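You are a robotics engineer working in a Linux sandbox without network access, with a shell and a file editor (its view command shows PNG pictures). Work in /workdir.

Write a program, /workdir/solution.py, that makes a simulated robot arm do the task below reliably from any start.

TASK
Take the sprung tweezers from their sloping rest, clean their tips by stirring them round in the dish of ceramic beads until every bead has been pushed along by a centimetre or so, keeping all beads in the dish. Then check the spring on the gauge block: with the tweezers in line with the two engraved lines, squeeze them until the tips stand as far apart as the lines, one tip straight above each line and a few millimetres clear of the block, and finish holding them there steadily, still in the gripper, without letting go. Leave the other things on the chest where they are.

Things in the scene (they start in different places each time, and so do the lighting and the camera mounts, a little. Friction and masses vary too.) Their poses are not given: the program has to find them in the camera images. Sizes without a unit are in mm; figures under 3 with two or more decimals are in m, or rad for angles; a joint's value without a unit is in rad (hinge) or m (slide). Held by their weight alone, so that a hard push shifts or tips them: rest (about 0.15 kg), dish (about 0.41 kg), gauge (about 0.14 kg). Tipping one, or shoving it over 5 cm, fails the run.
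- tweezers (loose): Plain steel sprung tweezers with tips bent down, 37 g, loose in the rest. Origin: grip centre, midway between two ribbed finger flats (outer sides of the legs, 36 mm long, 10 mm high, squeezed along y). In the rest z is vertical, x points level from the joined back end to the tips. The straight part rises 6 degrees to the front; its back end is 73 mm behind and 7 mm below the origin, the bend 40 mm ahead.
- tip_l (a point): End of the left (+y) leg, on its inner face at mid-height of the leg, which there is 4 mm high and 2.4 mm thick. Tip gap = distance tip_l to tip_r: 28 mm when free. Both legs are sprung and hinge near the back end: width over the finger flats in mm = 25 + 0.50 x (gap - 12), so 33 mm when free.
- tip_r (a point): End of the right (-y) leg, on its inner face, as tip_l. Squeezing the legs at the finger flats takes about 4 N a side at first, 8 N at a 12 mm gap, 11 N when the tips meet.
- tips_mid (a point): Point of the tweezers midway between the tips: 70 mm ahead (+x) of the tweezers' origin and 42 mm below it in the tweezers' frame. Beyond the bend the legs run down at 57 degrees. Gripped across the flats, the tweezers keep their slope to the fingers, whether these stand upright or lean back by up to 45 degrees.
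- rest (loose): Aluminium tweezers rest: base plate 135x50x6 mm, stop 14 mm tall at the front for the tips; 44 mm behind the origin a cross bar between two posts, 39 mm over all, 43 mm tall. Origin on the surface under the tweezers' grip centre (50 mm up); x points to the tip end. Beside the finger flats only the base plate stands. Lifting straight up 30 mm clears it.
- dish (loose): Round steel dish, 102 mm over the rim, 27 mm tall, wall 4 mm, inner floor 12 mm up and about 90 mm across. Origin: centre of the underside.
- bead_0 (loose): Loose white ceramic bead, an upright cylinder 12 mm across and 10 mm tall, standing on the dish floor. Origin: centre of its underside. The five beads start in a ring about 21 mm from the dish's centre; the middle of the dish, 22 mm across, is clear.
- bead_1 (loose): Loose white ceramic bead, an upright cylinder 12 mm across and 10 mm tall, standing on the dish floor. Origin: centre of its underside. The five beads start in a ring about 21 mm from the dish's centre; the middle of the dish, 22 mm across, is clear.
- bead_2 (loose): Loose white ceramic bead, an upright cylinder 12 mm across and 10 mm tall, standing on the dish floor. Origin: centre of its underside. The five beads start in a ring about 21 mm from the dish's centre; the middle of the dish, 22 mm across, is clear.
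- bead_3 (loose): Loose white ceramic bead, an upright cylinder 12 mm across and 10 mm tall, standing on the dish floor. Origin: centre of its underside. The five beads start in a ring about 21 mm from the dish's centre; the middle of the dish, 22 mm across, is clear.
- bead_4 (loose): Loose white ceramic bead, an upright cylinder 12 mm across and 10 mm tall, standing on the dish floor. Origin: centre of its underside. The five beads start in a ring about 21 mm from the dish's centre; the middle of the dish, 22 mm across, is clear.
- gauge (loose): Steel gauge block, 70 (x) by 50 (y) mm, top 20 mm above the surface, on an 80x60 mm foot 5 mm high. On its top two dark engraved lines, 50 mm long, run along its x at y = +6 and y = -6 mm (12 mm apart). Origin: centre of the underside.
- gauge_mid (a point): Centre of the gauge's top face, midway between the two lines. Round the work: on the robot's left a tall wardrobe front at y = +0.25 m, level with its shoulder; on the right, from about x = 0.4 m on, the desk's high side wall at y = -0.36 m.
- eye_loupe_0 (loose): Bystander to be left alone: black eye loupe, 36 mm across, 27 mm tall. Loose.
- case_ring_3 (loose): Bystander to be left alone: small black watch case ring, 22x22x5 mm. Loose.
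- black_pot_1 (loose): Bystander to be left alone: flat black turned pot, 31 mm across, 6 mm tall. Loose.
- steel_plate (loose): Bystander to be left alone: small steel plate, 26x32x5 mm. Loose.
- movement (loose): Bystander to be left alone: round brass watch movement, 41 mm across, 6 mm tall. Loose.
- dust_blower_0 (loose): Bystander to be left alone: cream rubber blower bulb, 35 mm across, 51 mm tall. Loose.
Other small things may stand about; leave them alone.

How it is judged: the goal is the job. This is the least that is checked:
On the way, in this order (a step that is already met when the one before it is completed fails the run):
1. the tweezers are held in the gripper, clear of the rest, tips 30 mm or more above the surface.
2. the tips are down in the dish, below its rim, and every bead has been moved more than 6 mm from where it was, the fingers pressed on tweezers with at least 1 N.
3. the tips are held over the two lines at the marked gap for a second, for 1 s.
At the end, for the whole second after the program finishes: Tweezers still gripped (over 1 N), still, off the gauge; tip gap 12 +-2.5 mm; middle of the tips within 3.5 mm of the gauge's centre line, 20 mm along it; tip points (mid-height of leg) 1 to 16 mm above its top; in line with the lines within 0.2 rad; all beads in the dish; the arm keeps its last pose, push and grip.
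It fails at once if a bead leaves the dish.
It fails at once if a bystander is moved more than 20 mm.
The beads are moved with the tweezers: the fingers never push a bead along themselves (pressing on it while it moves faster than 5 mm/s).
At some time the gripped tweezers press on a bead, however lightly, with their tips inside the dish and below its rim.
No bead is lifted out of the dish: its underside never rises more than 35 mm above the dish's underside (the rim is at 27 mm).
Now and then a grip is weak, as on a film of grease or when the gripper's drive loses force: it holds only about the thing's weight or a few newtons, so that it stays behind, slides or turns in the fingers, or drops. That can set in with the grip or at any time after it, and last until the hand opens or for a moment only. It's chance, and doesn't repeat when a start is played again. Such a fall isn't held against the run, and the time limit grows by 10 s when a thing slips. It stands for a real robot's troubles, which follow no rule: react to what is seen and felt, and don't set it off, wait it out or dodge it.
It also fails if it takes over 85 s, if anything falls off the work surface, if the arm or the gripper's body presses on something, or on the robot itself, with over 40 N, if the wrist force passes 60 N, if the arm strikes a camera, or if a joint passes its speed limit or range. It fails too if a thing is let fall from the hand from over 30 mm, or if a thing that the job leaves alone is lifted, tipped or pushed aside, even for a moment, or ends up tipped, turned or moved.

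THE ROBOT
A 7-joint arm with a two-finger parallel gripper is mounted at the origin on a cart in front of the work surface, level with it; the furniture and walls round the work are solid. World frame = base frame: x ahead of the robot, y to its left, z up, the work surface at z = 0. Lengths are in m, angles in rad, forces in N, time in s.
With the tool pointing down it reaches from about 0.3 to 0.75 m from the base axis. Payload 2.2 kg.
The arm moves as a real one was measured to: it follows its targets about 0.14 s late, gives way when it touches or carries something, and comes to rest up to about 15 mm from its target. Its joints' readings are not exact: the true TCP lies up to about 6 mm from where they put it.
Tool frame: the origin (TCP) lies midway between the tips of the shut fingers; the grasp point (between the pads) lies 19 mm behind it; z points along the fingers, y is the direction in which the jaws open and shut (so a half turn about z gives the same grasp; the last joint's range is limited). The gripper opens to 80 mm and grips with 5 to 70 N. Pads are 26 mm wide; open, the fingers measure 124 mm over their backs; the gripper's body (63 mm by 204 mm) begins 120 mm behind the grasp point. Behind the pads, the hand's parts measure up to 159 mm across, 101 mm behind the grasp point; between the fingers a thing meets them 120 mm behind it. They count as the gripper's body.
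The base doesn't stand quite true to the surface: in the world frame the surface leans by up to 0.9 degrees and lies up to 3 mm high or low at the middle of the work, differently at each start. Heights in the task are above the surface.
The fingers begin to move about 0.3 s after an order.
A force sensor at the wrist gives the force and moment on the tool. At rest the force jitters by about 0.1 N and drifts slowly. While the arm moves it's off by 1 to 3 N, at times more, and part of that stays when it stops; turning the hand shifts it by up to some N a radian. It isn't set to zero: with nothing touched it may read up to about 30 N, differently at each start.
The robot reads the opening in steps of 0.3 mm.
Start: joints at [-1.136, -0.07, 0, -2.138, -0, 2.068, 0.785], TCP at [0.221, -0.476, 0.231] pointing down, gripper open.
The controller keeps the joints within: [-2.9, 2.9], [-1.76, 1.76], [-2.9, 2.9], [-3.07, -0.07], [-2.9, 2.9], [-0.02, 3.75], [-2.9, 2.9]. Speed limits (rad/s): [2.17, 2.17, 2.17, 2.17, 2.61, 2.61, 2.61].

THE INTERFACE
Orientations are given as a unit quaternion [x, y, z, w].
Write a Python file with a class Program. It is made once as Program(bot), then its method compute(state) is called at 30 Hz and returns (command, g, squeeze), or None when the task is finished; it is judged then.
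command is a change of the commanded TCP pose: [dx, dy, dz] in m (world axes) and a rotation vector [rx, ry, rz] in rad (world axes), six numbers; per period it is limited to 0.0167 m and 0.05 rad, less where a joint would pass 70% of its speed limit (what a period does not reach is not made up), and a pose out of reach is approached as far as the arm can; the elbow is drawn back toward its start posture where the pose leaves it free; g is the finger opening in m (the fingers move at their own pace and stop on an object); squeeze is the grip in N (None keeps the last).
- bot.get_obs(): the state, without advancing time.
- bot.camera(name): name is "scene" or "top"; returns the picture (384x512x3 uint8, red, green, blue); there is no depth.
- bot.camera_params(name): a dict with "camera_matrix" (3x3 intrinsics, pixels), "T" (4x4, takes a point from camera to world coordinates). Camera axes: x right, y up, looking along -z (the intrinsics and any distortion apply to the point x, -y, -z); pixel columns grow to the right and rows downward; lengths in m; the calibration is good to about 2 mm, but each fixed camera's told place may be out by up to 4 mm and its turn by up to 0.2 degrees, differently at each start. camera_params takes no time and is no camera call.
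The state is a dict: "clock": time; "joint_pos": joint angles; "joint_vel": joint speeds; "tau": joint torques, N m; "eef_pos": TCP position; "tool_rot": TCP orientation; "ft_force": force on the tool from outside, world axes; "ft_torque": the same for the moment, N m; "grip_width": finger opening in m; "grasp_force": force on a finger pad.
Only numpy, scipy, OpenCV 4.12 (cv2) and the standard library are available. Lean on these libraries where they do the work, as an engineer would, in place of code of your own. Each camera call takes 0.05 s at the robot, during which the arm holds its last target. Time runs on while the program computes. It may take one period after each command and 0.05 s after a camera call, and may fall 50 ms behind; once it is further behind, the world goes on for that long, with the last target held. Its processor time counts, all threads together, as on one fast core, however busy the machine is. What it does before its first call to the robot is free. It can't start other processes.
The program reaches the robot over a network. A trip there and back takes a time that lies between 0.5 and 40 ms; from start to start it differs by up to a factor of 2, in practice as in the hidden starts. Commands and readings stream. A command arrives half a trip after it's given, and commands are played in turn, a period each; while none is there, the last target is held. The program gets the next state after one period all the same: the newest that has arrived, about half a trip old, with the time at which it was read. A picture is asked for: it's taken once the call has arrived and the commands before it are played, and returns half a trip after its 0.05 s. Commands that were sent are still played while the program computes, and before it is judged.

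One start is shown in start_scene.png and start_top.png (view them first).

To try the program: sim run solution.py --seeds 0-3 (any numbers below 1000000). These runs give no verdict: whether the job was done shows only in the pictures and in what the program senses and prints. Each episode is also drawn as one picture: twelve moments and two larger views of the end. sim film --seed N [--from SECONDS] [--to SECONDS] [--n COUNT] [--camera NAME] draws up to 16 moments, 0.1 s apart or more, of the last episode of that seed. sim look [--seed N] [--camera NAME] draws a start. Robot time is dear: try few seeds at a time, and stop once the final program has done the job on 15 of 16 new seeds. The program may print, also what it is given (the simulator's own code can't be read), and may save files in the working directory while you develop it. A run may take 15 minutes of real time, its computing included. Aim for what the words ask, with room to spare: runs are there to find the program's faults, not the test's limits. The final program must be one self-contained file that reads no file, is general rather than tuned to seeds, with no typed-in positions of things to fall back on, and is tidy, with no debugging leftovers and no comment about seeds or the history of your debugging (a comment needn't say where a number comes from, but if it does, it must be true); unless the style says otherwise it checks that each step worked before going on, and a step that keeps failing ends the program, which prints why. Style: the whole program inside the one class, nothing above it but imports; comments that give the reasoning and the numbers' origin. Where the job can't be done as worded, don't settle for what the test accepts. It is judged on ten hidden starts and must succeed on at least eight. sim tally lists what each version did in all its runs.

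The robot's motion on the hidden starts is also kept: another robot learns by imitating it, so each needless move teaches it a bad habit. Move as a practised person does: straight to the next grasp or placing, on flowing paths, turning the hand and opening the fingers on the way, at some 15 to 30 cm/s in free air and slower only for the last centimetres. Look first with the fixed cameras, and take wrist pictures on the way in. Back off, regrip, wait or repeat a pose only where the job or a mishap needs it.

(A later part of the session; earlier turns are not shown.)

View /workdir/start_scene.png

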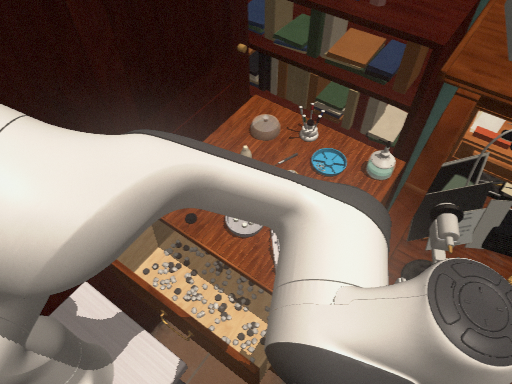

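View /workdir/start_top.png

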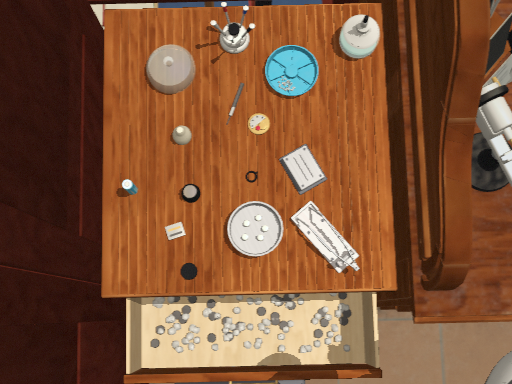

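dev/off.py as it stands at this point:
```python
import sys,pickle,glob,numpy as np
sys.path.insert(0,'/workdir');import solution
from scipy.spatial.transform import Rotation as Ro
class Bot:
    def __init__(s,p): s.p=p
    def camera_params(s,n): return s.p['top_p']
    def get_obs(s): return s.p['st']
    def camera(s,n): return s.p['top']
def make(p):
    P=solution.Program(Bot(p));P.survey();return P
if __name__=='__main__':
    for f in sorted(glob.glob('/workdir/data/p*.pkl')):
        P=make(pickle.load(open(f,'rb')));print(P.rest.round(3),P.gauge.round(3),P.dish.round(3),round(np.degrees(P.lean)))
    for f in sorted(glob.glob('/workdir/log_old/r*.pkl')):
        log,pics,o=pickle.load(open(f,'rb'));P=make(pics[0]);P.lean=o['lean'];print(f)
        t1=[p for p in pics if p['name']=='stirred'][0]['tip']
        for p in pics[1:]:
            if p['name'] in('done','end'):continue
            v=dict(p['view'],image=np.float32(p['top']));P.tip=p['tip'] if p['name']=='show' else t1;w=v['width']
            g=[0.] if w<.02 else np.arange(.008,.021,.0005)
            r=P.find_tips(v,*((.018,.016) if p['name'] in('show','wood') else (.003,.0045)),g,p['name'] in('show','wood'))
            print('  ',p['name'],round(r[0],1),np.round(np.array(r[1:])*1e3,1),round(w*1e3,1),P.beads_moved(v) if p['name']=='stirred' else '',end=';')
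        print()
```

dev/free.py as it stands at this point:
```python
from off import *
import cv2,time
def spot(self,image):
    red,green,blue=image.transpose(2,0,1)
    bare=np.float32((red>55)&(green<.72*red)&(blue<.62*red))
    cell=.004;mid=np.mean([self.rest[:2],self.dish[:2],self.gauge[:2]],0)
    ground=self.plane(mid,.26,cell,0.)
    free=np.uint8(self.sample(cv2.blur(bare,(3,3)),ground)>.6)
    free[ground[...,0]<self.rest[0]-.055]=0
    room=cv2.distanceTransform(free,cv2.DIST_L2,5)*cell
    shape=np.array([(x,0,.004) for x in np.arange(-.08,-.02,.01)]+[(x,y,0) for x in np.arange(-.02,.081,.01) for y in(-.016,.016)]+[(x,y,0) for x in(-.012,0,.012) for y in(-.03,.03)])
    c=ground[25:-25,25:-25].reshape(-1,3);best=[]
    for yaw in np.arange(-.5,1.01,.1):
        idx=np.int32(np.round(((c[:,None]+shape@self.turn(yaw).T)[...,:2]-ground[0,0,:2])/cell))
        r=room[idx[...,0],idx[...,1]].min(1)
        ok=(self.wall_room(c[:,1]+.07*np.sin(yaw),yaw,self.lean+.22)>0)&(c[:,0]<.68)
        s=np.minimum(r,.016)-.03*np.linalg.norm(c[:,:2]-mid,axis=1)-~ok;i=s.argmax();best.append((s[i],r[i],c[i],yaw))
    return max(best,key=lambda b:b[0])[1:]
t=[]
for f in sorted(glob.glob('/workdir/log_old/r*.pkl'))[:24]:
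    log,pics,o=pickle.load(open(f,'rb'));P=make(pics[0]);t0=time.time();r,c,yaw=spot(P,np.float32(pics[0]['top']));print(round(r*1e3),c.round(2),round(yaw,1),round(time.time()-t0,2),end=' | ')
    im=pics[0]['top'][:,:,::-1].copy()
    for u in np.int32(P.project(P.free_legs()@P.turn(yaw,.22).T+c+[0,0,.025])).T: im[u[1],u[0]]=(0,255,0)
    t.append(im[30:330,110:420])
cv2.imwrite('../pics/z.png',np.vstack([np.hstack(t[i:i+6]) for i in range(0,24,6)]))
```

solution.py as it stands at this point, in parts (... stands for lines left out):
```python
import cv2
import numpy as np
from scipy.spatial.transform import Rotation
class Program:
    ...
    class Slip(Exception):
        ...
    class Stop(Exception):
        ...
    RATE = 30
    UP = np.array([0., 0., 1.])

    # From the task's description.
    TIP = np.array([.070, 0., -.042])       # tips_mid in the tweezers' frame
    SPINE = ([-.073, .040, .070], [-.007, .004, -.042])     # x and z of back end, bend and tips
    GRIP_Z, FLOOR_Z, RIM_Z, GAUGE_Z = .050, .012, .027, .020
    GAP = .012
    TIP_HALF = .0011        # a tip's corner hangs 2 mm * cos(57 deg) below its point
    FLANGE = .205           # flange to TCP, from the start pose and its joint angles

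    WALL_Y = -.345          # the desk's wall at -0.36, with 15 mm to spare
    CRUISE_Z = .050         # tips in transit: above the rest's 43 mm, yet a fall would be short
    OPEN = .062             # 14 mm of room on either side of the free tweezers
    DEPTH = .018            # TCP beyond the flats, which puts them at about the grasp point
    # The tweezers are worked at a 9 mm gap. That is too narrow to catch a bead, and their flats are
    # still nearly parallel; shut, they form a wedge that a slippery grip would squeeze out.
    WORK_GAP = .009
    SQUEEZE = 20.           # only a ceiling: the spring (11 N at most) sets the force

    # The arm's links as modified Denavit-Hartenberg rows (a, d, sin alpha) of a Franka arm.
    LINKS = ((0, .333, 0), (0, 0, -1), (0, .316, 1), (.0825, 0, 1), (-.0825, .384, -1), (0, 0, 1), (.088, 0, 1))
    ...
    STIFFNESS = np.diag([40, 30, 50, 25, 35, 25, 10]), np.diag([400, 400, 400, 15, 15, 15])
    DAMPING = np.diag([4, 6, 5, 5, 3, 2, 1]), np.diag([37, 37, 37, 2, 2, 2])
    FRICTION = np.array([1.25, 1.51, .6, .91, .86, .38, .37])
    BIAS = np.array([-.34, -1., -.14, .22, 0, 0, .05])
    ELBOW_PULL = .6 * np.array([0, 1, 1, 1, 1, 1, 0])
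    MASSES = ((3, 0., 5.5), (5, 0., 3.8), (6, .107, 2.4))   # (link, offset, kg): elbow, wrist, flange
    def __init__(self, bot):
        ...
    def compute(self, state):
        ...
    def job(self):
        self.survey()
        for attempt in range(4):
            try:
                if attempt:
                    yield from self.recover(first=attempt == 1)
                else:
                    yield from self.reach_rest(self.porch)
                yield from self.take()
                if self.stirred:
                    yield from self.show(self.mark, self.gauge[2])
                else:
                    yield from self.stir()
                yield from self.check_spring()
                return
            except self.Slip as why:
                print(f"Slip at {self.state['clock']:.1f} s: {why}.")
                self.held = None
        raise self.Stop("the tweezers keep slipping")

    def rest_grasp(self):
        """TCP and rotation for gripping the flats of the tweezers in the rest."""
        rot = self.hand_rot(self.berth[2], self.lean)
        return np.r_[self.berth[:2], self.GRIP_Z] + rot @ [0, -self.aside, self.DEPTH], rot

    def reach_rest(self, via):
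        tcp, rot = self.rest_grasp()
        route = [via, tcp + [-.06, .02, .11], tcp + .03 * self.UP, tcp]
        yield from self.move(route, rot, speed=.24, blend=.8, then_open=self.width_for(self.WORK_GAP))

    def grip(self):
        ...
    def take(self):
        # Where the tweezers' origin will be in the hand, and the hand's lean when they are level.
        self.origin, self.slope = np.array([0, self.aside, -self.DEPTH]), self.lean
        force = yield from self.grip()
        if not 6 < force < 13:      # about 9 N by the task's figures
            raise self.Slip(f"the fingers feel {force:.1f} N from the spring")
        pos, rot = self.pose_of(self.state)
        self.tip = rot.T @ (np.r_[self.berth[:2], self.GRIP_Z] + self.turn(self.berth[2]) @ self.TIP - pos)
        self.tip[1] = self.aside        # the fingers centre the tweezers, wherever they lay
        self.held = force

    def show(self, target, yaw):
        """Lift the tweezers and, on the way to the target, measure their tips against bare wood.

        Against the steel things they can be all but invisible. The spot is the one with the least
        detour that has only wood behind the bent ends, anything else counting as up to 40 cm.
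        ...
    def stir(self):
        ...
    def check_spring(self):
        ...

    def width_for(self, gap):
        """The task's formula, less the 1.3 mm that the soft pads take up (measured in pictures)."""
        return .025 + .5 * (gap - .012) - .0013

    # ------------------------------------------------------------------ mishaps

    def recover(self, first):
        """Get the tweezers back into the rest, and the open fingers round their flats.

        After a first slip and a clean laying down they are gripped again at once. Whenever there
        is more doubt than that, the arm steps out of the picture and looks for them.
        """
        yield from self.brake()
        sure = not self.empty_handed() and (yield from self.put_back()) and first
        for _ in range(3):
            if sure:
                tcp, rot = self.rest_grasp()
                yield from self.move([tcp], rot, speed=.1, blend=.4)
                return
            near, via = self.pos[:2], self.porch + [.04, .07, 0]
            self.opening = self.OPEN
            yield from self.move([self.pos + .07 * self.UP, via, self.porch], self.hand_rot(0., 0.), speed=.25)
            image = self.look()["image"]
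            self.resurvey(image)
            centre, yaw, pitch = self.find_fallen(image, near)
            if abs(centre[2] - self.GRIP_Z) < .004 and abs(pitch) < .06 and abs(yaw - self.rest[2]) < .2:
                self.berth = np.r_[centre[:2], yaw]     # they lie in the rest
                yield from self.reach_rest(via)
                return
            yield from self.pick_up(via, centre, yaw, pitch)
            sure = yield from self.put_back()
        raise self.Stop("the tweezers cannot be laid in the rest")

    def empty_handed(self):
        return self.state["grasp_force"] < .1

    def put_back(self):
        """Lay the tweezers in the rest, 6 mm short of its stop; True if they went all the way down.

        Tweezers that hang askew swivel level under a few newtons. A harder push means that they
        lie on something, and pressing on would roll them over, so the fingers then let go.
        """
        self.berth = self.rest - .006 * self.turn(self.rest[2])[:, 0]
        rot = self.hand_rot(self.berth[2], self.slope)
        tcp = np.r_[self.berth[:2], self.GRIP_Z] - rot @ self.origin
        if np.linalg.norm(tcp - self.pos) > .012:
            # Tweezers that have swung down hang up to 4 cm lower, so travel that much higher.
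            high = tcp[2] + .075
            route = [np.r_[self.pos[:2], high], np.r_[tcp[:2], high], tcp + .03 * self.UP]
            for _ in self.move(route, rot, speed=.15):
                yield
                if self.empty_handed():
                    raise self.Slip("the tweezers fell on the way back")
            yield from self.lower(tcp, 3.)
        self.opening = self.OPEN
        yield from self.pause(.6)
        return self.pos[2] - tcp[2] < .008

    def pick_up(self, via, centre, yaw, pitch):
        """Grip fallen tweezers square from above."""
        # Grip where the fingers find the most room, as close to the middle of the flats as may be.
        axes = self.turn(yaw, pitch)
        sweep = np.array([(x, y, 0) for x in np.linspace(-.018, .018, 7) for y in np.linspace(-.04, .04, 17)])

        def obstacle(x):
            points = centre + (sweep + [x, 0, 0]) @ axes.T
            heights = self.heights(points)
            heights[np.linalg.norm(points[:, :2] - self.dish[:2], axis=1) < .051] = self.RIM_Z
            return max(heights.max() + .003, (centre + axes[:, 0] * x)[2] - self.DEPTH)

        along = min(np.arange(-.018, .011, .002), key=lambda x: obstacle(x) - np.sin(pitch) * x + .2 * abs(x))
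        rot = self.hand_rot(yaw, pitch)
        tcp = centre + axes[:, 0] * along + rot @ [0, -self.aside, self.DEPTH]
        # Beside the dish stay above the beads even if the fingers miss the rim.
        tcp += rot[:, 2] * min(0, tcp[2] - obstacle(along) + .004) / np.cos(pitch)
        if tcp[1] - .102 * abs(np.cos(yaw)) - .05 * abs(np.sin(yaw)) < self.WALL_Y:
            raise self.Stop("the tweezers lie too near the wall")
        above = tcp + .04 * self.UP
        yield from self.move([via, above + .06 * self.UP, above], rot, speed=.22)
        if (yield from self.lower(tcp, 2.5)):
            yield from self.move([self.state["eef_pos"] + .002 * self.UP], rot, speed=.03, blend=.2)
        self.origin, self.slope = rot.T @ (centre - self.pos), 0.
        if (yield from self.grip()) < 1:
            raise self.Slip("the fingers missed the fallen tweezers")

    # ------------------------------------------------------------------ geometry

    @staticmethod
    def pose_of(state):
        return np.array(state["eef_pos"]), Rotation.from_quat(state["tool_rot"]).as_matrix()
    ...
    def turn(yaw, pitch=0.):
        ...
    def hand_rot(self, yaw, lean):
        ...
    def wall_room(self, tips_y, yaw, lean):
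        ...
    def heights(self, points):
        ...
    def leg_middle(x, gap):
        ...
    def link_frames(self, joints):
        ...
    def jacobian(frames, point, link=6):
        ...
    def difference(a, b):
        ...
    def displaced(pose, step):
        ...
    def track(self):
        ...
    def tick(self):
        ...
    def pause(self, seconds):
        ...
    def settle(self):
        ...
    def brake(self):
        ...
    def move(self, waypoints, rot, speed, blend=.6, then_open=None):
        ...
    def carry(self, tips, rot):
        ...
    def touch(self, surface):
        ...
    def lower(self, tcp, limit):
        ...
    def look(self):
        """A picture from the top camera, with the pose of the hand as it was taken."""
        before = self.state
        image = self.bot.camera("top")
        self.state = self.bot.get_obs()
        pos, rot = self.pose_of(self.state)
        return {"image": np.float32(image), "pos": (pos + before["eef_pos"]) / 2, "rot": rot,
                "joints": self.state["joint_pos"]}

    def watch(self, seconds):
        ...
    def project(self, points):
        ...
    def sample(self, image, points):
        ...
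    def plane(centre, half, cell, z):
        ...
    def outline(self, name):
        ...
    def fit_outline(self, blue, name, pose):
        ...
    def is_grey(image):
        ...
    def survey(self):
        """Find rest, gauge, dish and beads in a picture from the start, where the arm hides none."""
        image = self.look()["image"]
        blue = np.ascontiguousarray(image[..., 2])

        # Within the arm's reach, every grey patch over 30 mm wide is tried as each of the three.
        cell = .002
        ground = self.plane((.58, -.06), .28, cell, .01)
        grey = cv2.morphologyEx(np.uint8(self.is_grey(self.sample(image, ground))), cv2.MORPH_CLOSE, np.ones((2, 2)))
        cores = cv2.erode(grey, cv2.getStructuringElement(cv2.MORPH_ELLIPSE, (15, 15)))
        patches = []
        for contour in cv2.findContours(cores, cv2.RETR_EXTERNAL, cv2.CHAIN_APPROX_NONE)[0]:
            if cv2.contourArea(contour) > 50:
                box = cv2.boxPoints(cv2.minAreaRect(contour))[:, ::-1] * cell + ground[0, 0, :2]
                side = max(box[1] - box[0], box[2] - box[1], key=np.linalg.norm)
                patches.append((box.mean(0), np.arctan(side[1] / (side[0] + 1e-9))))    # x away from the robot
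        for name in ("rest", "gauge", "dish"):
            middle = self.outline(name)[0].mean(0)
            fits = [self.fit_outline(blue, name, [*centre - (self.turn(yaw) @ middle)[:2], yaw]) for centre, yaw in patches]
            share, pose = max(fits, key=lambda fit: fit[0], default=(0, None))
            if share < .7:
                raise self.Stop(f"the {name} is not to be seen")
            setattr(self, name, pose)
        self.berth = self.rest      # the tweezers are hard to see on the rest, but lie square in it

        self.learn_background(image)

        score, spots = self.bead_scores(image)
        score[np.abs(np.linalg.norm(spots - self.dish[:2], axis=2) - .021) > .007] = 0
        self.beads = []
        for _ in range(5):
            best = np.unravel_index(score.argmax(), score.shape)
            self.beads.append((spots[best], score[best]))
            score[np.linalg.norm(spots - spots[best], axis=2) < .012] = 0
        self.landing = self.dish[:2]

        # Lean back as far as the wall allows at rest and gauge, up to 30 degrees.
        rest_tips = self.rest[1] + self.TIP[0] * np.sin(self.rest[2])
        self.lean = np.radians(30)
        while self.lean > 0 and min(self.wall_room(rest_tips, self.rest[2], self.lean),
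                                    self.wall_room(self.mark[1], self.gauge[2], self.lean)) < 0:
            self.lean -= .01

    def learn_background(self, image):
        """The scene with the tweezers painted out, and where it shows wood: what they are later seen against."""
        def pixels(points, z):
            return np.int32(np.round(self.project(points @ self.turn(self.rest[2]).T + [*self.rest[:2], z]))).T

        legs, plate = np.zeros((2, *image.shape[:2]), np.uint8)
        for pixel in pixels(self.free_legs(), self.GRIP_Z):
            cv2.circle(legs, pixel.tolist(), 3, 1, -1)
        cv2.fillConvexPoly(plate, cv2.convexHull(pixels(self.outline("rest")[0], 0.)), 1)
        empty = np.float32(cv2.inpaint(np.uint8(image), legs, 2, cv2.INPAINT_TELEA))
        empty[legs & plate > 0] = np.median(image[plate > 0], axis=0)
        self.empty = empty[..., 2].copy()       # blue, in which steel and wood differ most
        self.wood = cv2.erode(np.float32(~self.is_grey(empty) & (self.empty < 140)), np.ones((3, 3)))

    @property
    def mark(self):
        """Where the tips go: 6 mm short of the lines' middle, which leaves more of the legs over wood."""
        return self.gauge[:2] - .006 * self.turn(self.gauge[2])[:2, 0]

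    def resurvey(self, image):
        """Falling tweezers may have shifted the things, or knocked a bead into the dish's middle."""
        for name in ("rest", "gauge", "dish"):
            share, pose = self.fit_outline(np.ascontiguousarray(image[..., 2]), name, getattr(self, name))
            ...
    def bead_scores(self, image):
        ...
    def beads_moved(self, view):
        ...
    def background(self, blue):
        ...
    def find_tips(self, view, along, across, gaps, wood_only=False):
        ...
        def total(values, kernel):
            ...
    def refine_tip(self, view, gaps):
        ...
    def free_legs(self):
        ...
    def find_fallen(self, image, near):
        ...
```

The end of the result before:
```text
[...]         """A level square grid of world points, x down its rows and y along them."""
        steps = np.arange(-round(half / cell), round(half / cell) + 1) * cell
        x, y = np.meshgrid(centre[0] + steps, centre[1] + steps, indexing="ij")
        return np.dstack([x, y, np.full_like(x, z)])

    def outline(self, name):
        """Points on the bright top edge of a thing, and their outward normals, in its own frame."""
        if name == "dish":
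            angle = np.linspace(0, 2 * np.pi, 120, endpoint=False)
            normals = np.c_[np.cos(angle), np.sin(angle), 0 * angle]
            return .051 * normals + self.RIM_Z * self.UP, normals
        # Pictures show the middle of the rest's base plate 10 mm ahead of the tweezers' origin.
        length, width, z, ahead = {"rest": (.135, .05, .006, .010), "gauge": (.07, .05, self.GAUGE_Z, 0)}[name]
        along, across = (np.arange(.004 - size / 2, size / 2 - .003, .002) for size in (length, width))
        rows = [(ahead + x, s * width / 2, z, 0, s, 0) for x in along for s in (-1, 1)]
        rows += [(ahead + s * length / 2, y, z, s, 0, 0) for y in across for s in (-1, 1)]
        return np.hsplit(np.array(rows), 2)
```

```bash
cd /workdir; cp solution.py dev/before_wood.py; cat > dev/patch.py <<'EOF'
s=open('/workdir/dev/before_wood.py').read()
def rep(a,b):
    global s
    assert s.count(a)==1,(s.count(a),a)
    s=s.replace(a,b)
def between(a,b,new):
    global s
    i=s.index(a);j=s.index(b,i);s=s[:i]+new+s[j:]
rep('''    FLANGE = .205 ''','''    STAND_Z, STAND_PITCH = .027, .22        # origin's height and pitch, standing on tips and back end
    FLANGE = .205 ''')
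rep("yield from self.reach_rest(self.porch)","yield from self.reach(self.porch)")
between("    def rest_grasp(self):","        route = [via, tcp + [-.06",'''    def grasp_pose(self):
        """TCP and rotation for gripping the flats where the tweezers lie: self.berth."""
        centre, yaw, pitch = self.berth
        rot = self.hand_rot(yaw, self.lean + pitch)
        return centre + rot @ [0, -self.aside, self.DEPTH], rot

    def reach(self, via):
        tcp, rot = self.grasp_pose()
''')
rep('''        pos, rot = self.pose_of(self.state)
        self.tip = rot.T @ (np.r_[self.berth[:2], self.GRIP_Z] + self.turn(self.berth[2]) @ self.TIP - pos)
''','''        (pos, rot), (centre, yaw, pitch) = self.pose_of(self.state), self.berth
        self.tip = rot.T @ (centre + self.turn(yaw, pitch) @ self.TIP - pos)
''')
between("    def recover(self, first):","    def pick_up(",'''    def recover(self, first):
        """Get the tweezers to lie in a known pose, with the open fingers round their flats.

        After a first slip and a clean laying down they are gripped again at once. Whenever there
        is more doubt than that, the arm steps out of the picture and looks for them.
        """
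        yield from self.brake()
        sure = not self.empty_handed() and (yield from self.lay_down()) and first
        for _ in range(3):
            if sure:
                tcp, rot = self.grasp_pose()
                yield from self.move([tcp], rot, speed=.1, blend=.4)
                return
            near, via = self.pos[:2], self.porch + [.04, .07, 0]
            yield from self.move([self.pos + .07 * self.UP, via, self.porch], self.hand_rot(0., 0.), speed=.25)
            self.opening = self.OPEN
            image = self.look()["image"]
            self.resurvey(image)
            centre, yaw, pitch = found = self.find_fallen(image, near)
            in_rest = abs(centre[2] - self.GRIP_Z) < .004 and abs(pitch) < .06 and abs(yaw - self.rest[2]) < .2
            if in_rest or self.room_on_wood(centre[None], yaw)[0] > .012:
                self.berth = found
                yield from self.reach(via)
                return
            yield from self.pick_up(via, centre, yaw, pitch)
            sure = yield from self.lay_down()
        raise self.Stop("the tweezers cannot be laid down for a new grip")

    def empty_handed(self):
        return self.state["grasp_force"] < .1

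    def lay_down(self):
        """Stand the tweezers on bare wood and let go; True if they went all the way down.

        Loose tweezers swing tail down. Lowered like that they would wedge the light rest aside,
        but on the flat they swivel level under a few newtons. A harder push means that they are
        jammed, and pressing on would roll them over, so the fingers then let go.
        """
        down = np.linalg.norm(self.grasp_pose()[0] - self.pos) < .012 and self.slope == self.lean   # never lifted
        if not down:
            centre, yaw, pitch = self.berth = self.free_berth()
            rot = self.hand_rot(yaw, self.slope + pitch)
            tcp = centre - rot @ self.origin
            high = tcp[2] + .098        # the tail may hang 73 mm down, and the blower is 51 mm tall
            for _ in self.move([np.r_[self.pos[:2], high], np.r_[tcp[:2], high], tcp + .04 * self.UP], rot, speed=.15):
                yield
                if self.empty_handed():
                    raise self.Slip("the tweezers fell before they could be laid down")
            yield from self.lower(tcp - .004 * self.UP, 3.5)
            down = self.pos[2] - tcp[2] < .012
        self.opening = self.AJAR
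        yield from self.pause(.6)
        return down

    def room_on_wood(self, centres, yaw):
        """Bare wood round tweezers standing at these places, and round the fingers; 0 if out of reach."""
        footprint = np.array([(x, 0) for x in np.arange(-.08, -.02, .01)]
                             + [(x, y) for x in np.arange(-.02, .081, .01) for y in (-.016, .016)]
                             + [(x, y) for x in (-.012, 0, .012) for y in (-.03, .03)])
        corner, cell, margins = self.margins
        cells = np.int32(np.round((centres[:, None, :2] + footprint @ self.turn(yaw)[:2, :2].T - corner) / cell))
        room = margins[tuple(np.clip(cells, 0, len(margins) - 1).T)].min(0)
        # Leaning this far back, the wrist comes too near the base unless the place is well out.
        distance = np.linalg.norm(centres[:, :2], axis=1)
        wall = self.wall_room(centres[:, 1] + self.TIP[0] * np.sin(yaw), yaw, self.lean + self.STAND_PITCH)
        return room * ((distance > .54) & (distance < .72) & (wall > 0) & (-.7 < yaw < .7))

    def free_berth(self):
        """The nearest place to stand the tweezers with 16 mm of room, or else the roomiest."""
        centres, best = self.plane(self.dish, .2, .005, self.STAND_Z).reshape(-1, 3), []
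        for yaw in np.arange(-.6, .61, .15):
            merit = np.minimum(self.room_on_wood(centres, yaw), .016) - .02 * np.linalg.norm(centres - self.pos, axis=1)
            best.append((merit.max(), merit.argmax(), yaw))
        _, index, yaw = max(best)
        if self.room_on_wood(centres[[index]], yaw)[0] < .006:
            raise self.Stop("there is no room to lay the tweezers down")
        return centres[index], yaw, self.STAND_PITCH

''')
rep('''    OPEN = .062             # 14 mm of room on either side of the free tweezers
''','''    OPEN, AJAR = .062, .048     # 14 and 7 mm of room on either side of the free tweezers
''')
rep('''        self.berth = self.rest      # the tweezers are hard to see on the rest, but lie square in it

''','''        # The tweezers are hard to see on the rest, but lie square in it.
        self.berth = np.r_[self.rest[:2], self.GRIP_Z], self.rest[2], 0.
''')
rep('''        self.wood = cv2.erode(np.float32(~self.is_grey(empty) & (self.empty < 140)), np.ones((3, 3)))
''','''        self.wood = cv2.erode(np.float32(~self.is_grey(empty) & (self.empty < 140)), np.ones((3, 3)))

        # How far each point of the chest is from anything else. Only the wood is so much redder
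        # than it is green and blue; brass, cream, black and steel are not.
        red, green, blue = image.transpose(2, 0, 1)
        bare = cv2.blur(np.float32((red > 55) & (green < .72 * red) & (blue < .62 * red)), (3, 3))
        cell = .004
        ground = self.plane(self.dish, .3, cell, 0.)
        margins = cv2.distanceTransform(np.uint8(self.sample(bare, ground) > .6), cv2.DIST_L2, 5) * cell
        self.margins = ground[0, 0, :2], cell, margins
''')
open('/workdir/solution.py','w').write(s)
EOF
python3 dev/patch.py; cat dev/off.py | head -40; cat > dev/free.py <<'EOF'
from off import *
import cv2,time
t=[]
for f in sorted(glob.glob('/workdir/log_old/r*.pkl'))[:24]:
    log,pics,o=pickle.load(open(f,'rb'));P=make(pics[0]);P.pos=np.r_[P.dish[:2],.05];t0=time.time()
    try: c,yaw,_=P.free_berth()
    except P.Stop as e: print(e);continue
    print(round(1e3*P.room_on_wood(c[None],yaw)[0]),c.round(2),round(yaw,1),round(time.time()-t0,2),end=' | ')
    im=pics[0]['top'][:,:,::-1].copy()
    for u in np.int32(P.project(P.free_legs()@P.turn(yaw,.22).T+c)).T: im[u[1],u[0]]=(0,255,0)
    t.append(im[30:330,110:420])
while len(t)%6: t.append(0*t[0])
cv2.imwrite('../pics/z.png',np.vstack([np.hstack(t[i:i+6]) for i in range(0,len(t),6)]))
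EOF
cd dev; python3 free.py
```

View /workdir/pics/z.png

```text
import sys,pickle,glob,numpy as np
sys.path.insert(0,'/workdir');import solution
from scipy.spatial.transform import Rotation as Ro
class Bot:
    def __init__(s,p): s.p=p
    def camera_params(s,n): return s.p['top_p']
    def get_obs(s): return s.p['st']
    def camera(s,n): return s.p['top']
def make(p):
    P=solution.Program(Bot(p));P.survey();return P
if __name__=='__main__':
    for f in sorted(glob.glob('/workdir/data/p*.pkl')):
        P=make(pickle.load(open(f,'rb')));print(P.rest.round(3),P.gauge.round(3),P.dish.round(3),round(np.degrees(P.lean)))
    for f in sorted(glob.glob('/workdir/log_old/r*.pkl')):
        log,pics,o=pickle.load(open(f,'rb'));P=make(pics[0]);P.lean=o['lean'];print(f)
        t1=[p for p in pics if p['name']=='stirred'][0]['tip']
        for p in pics[1:]:
            if p['name'] in('done','end'):continue
            v=dict(p['view'],image=np.float32(p['top']));P.tip=p['tip'] if p['name']=='show' else t1;w=v['width']
            g=[0.] if w<.02 else np.arange(.008,.021,.0005)
            r=P.find_tips(v,*((.018,.016) if p['name'] in('show','wood') else (.003,.0045)),g,p['name'] in('show','wood'))
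            print('  ',p['name'],round(r[0],1),np.round(np.array(r[1:])*1e3,1),round(w*1e3,1),P.beads_moved(v) if p['name']=='stirred' else '',end=';')
        print()
16 [ 0.59 -0.23  0.03] -0.1 0.08 | 16 [ 0.59 -0.    0.03] -0.3 0.08 | 16 [ 0.59 -0.25  0.03] -0.4 0.07 | 16 [0.6  0.   0.03] -0.3 0.12 | 16 [ 0.57 -0.    0.03] -0.1 0.09 | 16 [ 0.57 -0.    0.03] -0.3 0.07 | 16 [ 0.59 -0.    0.03] -0.4 0.07 | 16 [ 0.59 -0.25  0.03] -0.3 0.08 | 17 [ 0.58 -0.07  0.03] 0.6 0.08 | 16 [0.6  0.   0.03] -0.3 0.08 | 16 [ 0.61 -0.25  0.03] -0.4 0.11 | 16 [0.6  0.01 0.03] -0.4 0.12 | 17 [0.59 0.01 0.03] -0.4 0.12 | 16 [ 0.59 -0.    0.03] -0.4 0.12 | 17 [0.57 0.01 0.03] -0.1 0.09 | 17 [0.59 0.   0.03] -0.1 0.07 | 16 [ 0.63 -0.25  0.03] -0.3 0.09 | 16 [0.6  0.   0.03] -0.4 0.11 | 16 [ 0.6  -0.24  0.03] -0.3 0.12 | 16 [ 0.59 -0.24  0.03] -0.3 0.12 | 17 [ 0.6  -0.22  0.03] -0.1 0.1 | 16 [ 0.58 -0.23  0.03] -0.1 0.1 |
```

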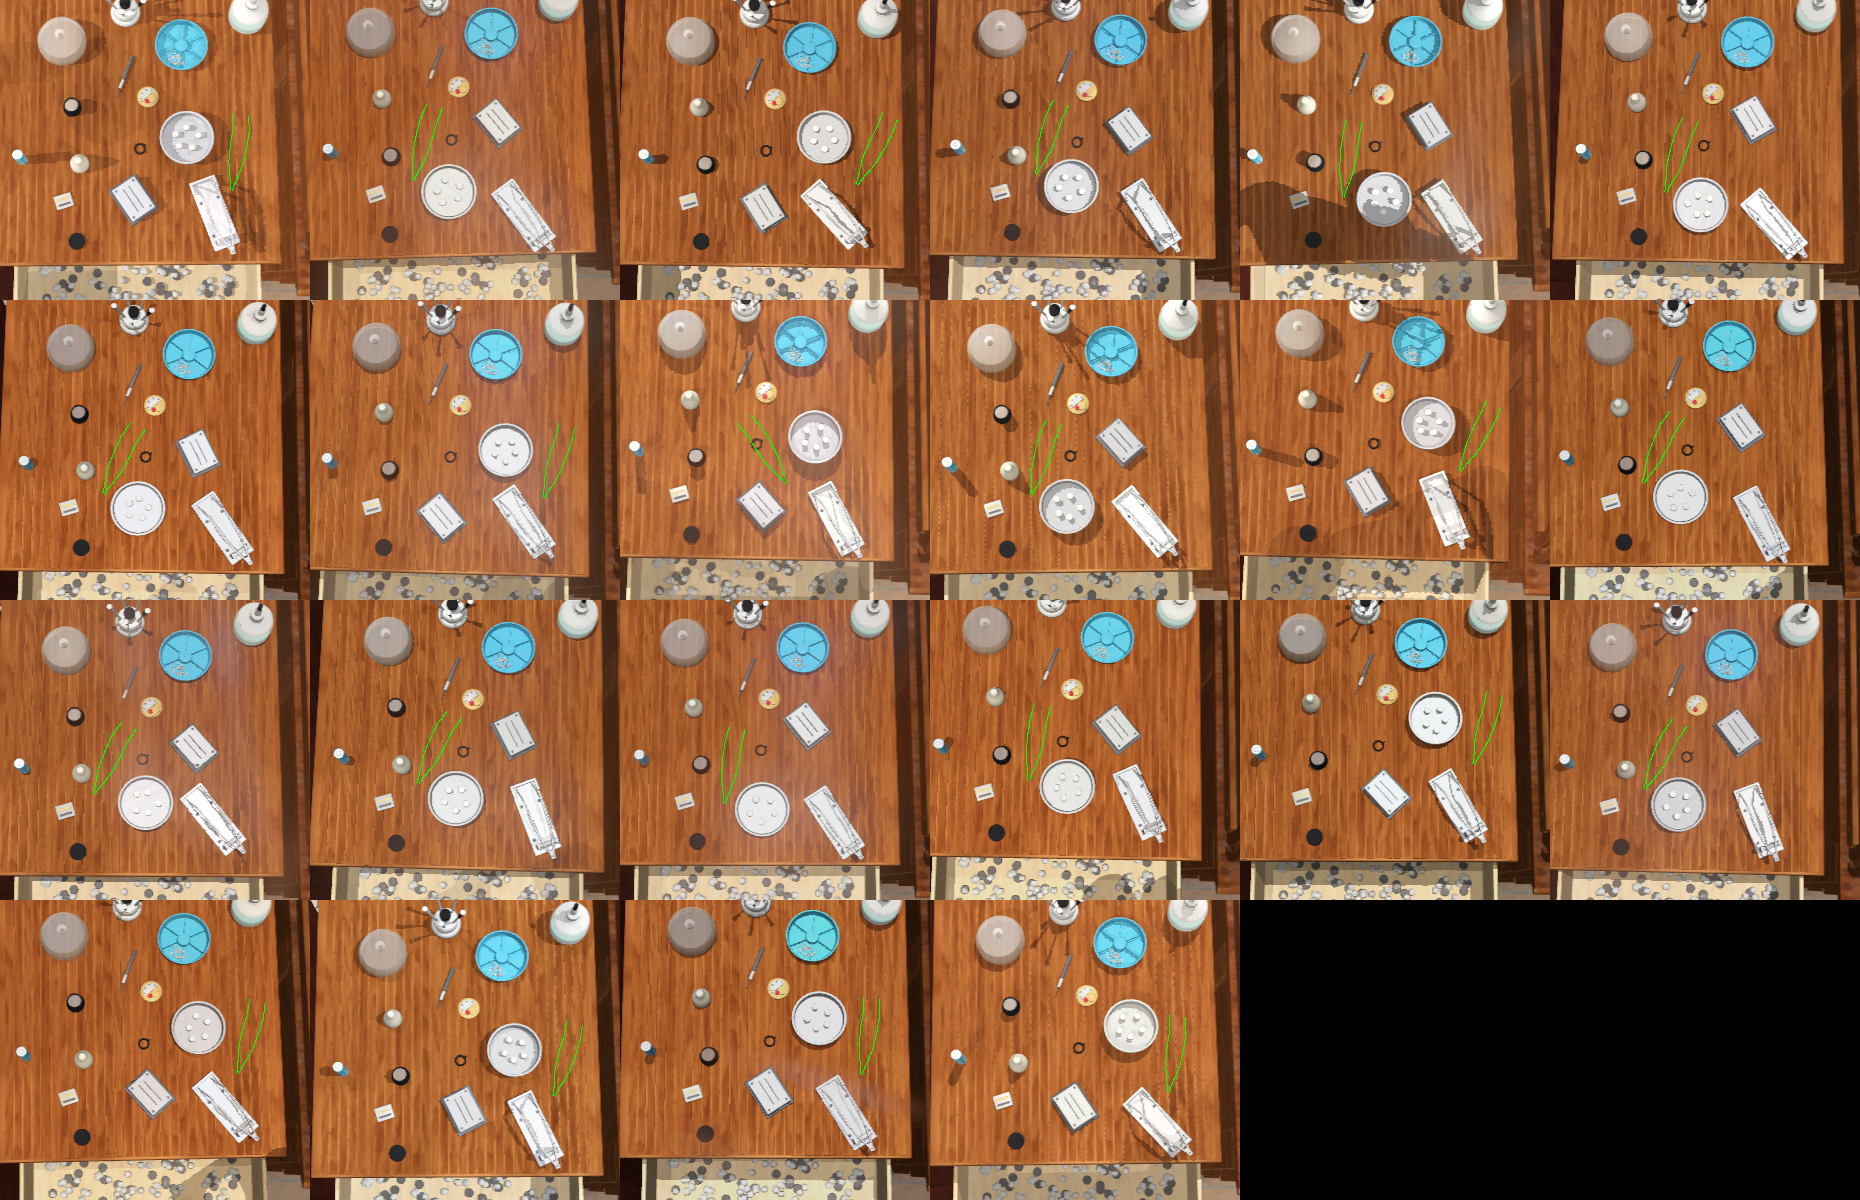

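```bash
cd /workdir; python3 - <<'EOF'
s=open('solution.py').read()
def rep(a,b):
    global s
    assert s.count(a)==1,a
    s=s.replace(a,b)
rep("for x in (-.012, 0, .012) for y in (-.03, .03)])","for x in np.arange(-.048, .013, .012) for y in (-.03, .03)])")
rep('''        bare = cv2.blur(np.float32((red > 55) & (green < .72 * red) & (blue < .62 * red)), (3, 3))
''','''        bare = (red > 55) & (green < .72 * red) & (blue < .62 * red) & (red > .6 * cv2.medianBlur(np.uint8(red), 9))
        bare = cv2.erode(np.float32(bare), np.ones((2, 2)))
''')
rep('''Only the wood is so much redder
        # than it is green and blue; brass, cream, black and steel are not.''','''Only the wood is so much redder
        # than it is green and blue. Thin black things take on its hue, but stand out as dark.''')
rep("with 16 mm of room, or else","with 25 mm of room, or else")
rep("yaw), .016) - .02 *","yaw), .025) - .02 *")
open('solution.py','w').write(s)
EOF
cd dev; python3 free.py
```

View /workdir/pics/z.png

```text
28 [ 0.62 -0.25  0.03] -0.1 0.09 | 26 [ 0.56 -0.23  0.03] 0.0 0.1 | 26 [ 0.57 -0.26  0.03] -0.3 0.11 | 26 [ 0.57 -0.24  0.03] 0.0 0.1 | 26 [ 0.58 -0.26  0.03] -0.1 0.09 | 26 [ 0.57 -0.23  0.03] -0.1 0.09 | 26 [ 0.66 -0.24  0.03] 0.0 0.09 | 26 [ 0.59 -0.26  0.03] -0.3 0.11 | 26 [ 0.58 -0.27  0.03] -0.3 0.08 | 26 [0.68 0.15 0.03] 0.3 0.1 | 26 [ 0.6  -0.26  0.03] -0.3 0.09 | 26 [0.68 0.16 0.03] 0.2 0.09 | 26 [ 0.58 -0.25  0.03] -0.1 0.09 | 26 [0.67 0.15 0.03] 0.2 0.09 | 26 [ 0.6  -0.23  0.03] 0.0 0.1 | 25 [ 0.6  -0.25  0.03] -0.1 0.12 | 24 [ 0.6  -0.25  0.03] -0.1 0.12 | 26 [0.68 0.16 0.03] 0.2 0.12 | 26 [ 0.58 -0.25  0.03] -0.1 0.13 | 26 [ 0.57 -0.25  0.03] -0.1 0.08 | 26 [ 0.59 -0.23  0.03] -0.3 0.09 | 26 [ 0.59 -0.25  0.03] -0.3 0.09 |
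```

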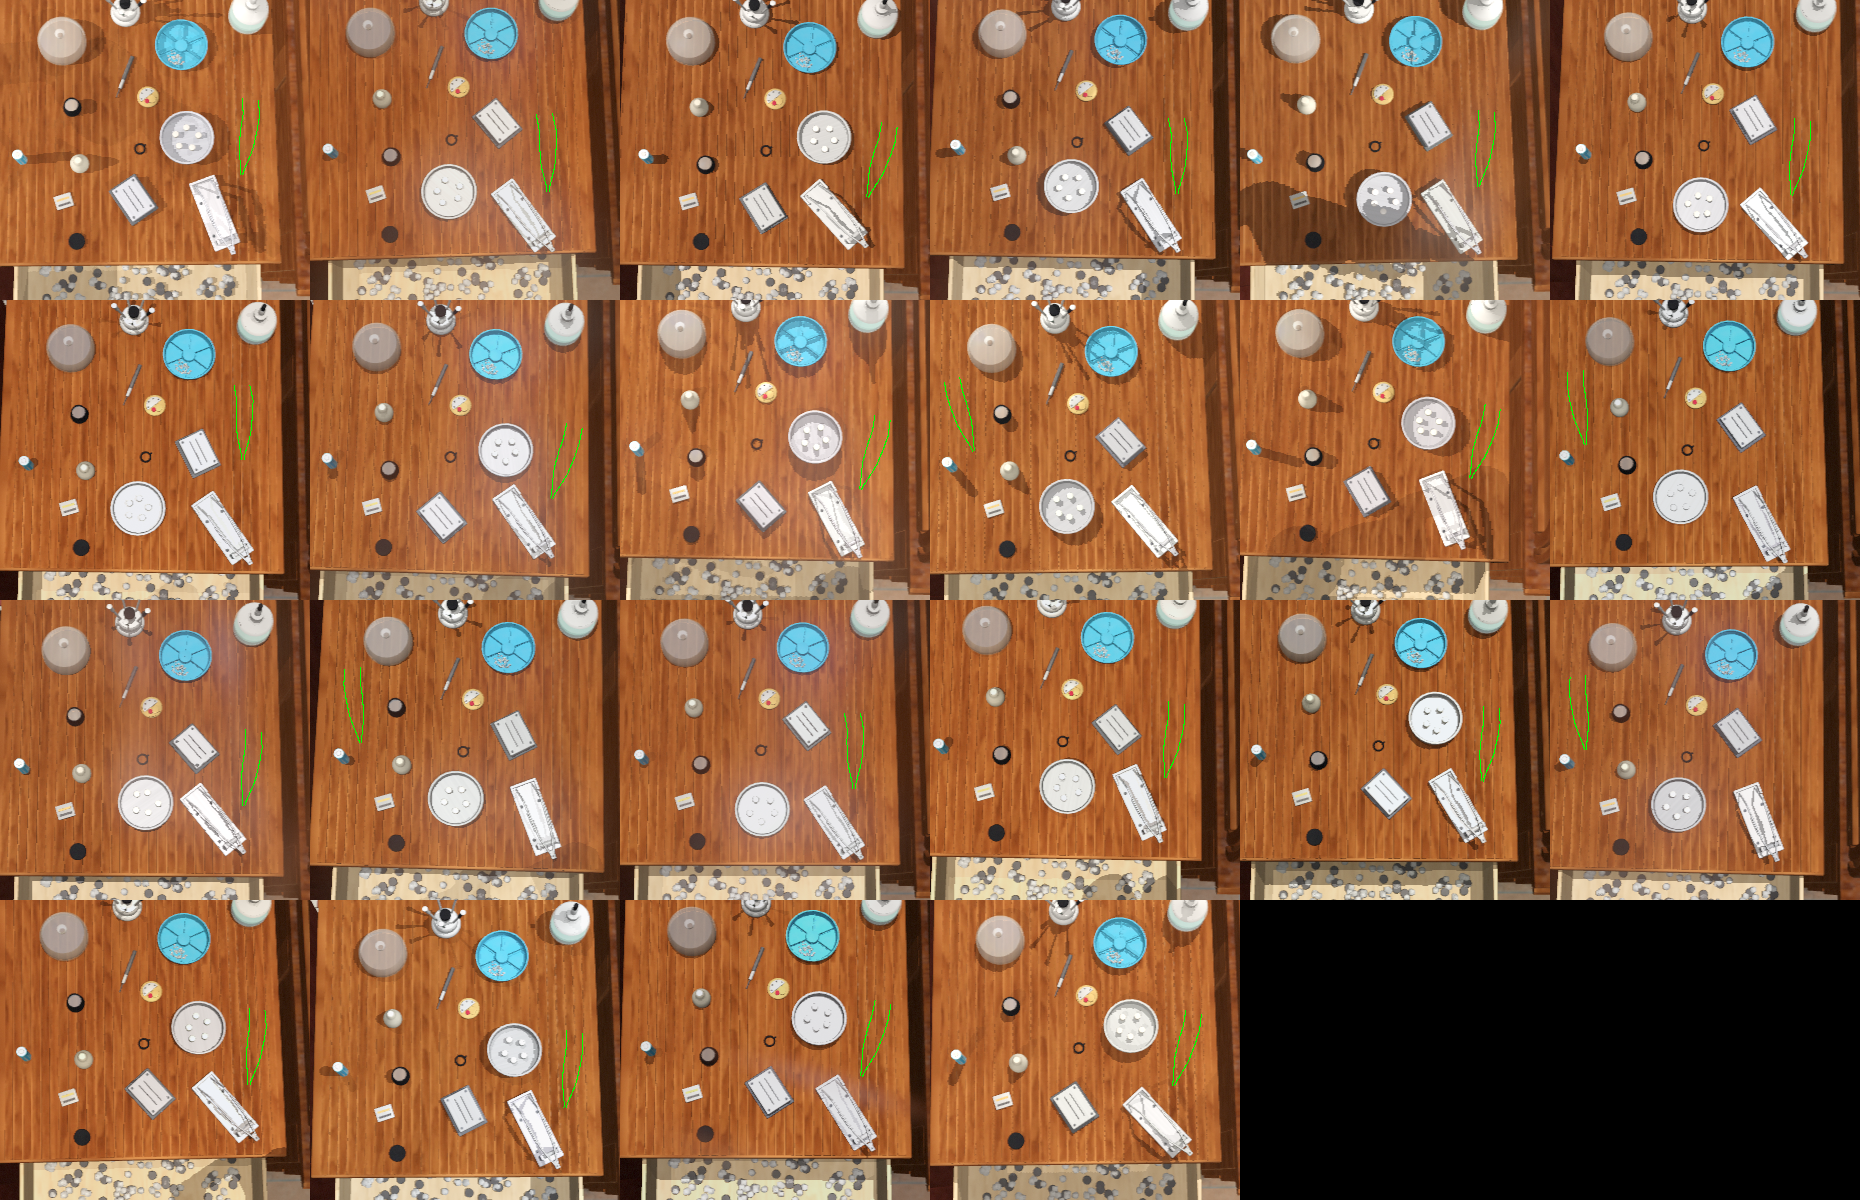

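```bash
cd /workdir; python3 - <<'EOF'
s=open('solution.py').read()
def rep(a,b):
    global s
    assert s.count(a)==1,a
    s=s.replace(a,b)
rep('''        wall = self.wall_room(centres[:, 1] + self.TIP[0] * np.sin(yaw), yaw, self.lean + self.STAND_PITCH)
''','''        heading = max(yaw, 0)       # on its way there the hand turns through 0
        wall = self.wall_room(centres[:, 1] + self.TIP[0] * np.sin(heading), heading, self.lean + self.STAND_PITCH)
''')
rep('''        centres, best = self.plane(self.dish, .2, .005, self.STAND_Z).reshape(-1, 3), []
''','''        middle = np.mean([self.rest, self.dish, self.gauge], axis=0)
        centres, best = self.plane(middle, .14, .004, self.STAND_Z).reshape(-1, 3), []
''')
rep("with 25 mm of room, or else","with 20 mm of room, or else")
rep("yaw), .025) - .02 *","yaw), .02) - .02 *")
rep('''        self.held = force

''','''        self.held = force
        if pitch > .1:      # from the wood, first up and away from the wall, to have room to turn
            high = self.pos + .075 * self.UP
            away = [0, max(0, self.rest[1] + .03 - high[1]), 0]
            yield from self.move([high, high + away], self.hand_rot(yaw, self.lean), speed=.17, blend=.4)

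''')
open('solution.py','w').write(s)
EOF
cd dev; python3 free.py; python3 - <<'EOF'
import glob,pickle
for f in sorted(glob.glob('/workdir/log_old/r*.pkl'))[:10]: print(pickle.load(open(f,'rb'))[2]['rest'].round(2),end='')
EOF
```

View /workdir/pics/z.png

```text
17 [ 0.6  -0.24  0.03] 0.0 0.08 | 20 [ 0.57 -0.22  0.03] 0.0 0.07 | 14 [0.65 0.01 0.03] 0.3 0.07 | 20 [ 0.57 -0.24  0.03] 0.0 0.07 | 18 [ 0.58 -0.24  0.03] 0.0 0.07 | 20 [ 0.56 -0.23  0.03] 0.0 0.06 | 20 [ 0.57 -0.24  0.03] 0.0 0.09 | 17 [0.66 0.01 0.03] 0.3 0.09 | 14 [ 0.57 -0.    0.03] -0.1 0.07 | 20 [ 0.58 -0.23  0.03] 0.0 0.08 | 18 [0.66 0.01 0.03] 0.5 0.07 | 20 [ 0.58 -0.23  0.03] 0.0 0.1 | 20 [ 0.57 -0.24  0.03] 0.0 0.09 | 20 [ 0.6  -0.24  0.03] 0.0 0.11 | 20 [ 0.6  -0.22  0.03] 0.0 0.11 | 20 [ 0.68 -0.24  0.03] 0.0 0.09 | 12 [ 0.61 -0.24  0.03] 0.0 0.1 | 20 [0.66 0.02 0.03] 0.3 0.07 | 17 [ 0.58 -0.24  0.03] 0.0 0.07 | 14 [ 0.57 -0.24  0.03] 0.0 0.07 | 20 [ 0.6  -0.23  0.03] -0.3 0.07 | 20 [ 0.58 -0.23  0.03] -0.1 0.08 | [ 0.47 -0.19  0.35][ 0.44 -0.19  0.6 ][ 0.47 -0.19  0.78][ 0.45 -0.2   0.58][ 0.45 -0.2   0.56][ 0.45 -0.19  0.72][ 0.46 -0.2   0.61][ 0.47 -0.2   0.62][ 0.45 -0.21  0.5 ][ 0.47 -0.19  0.67]
```

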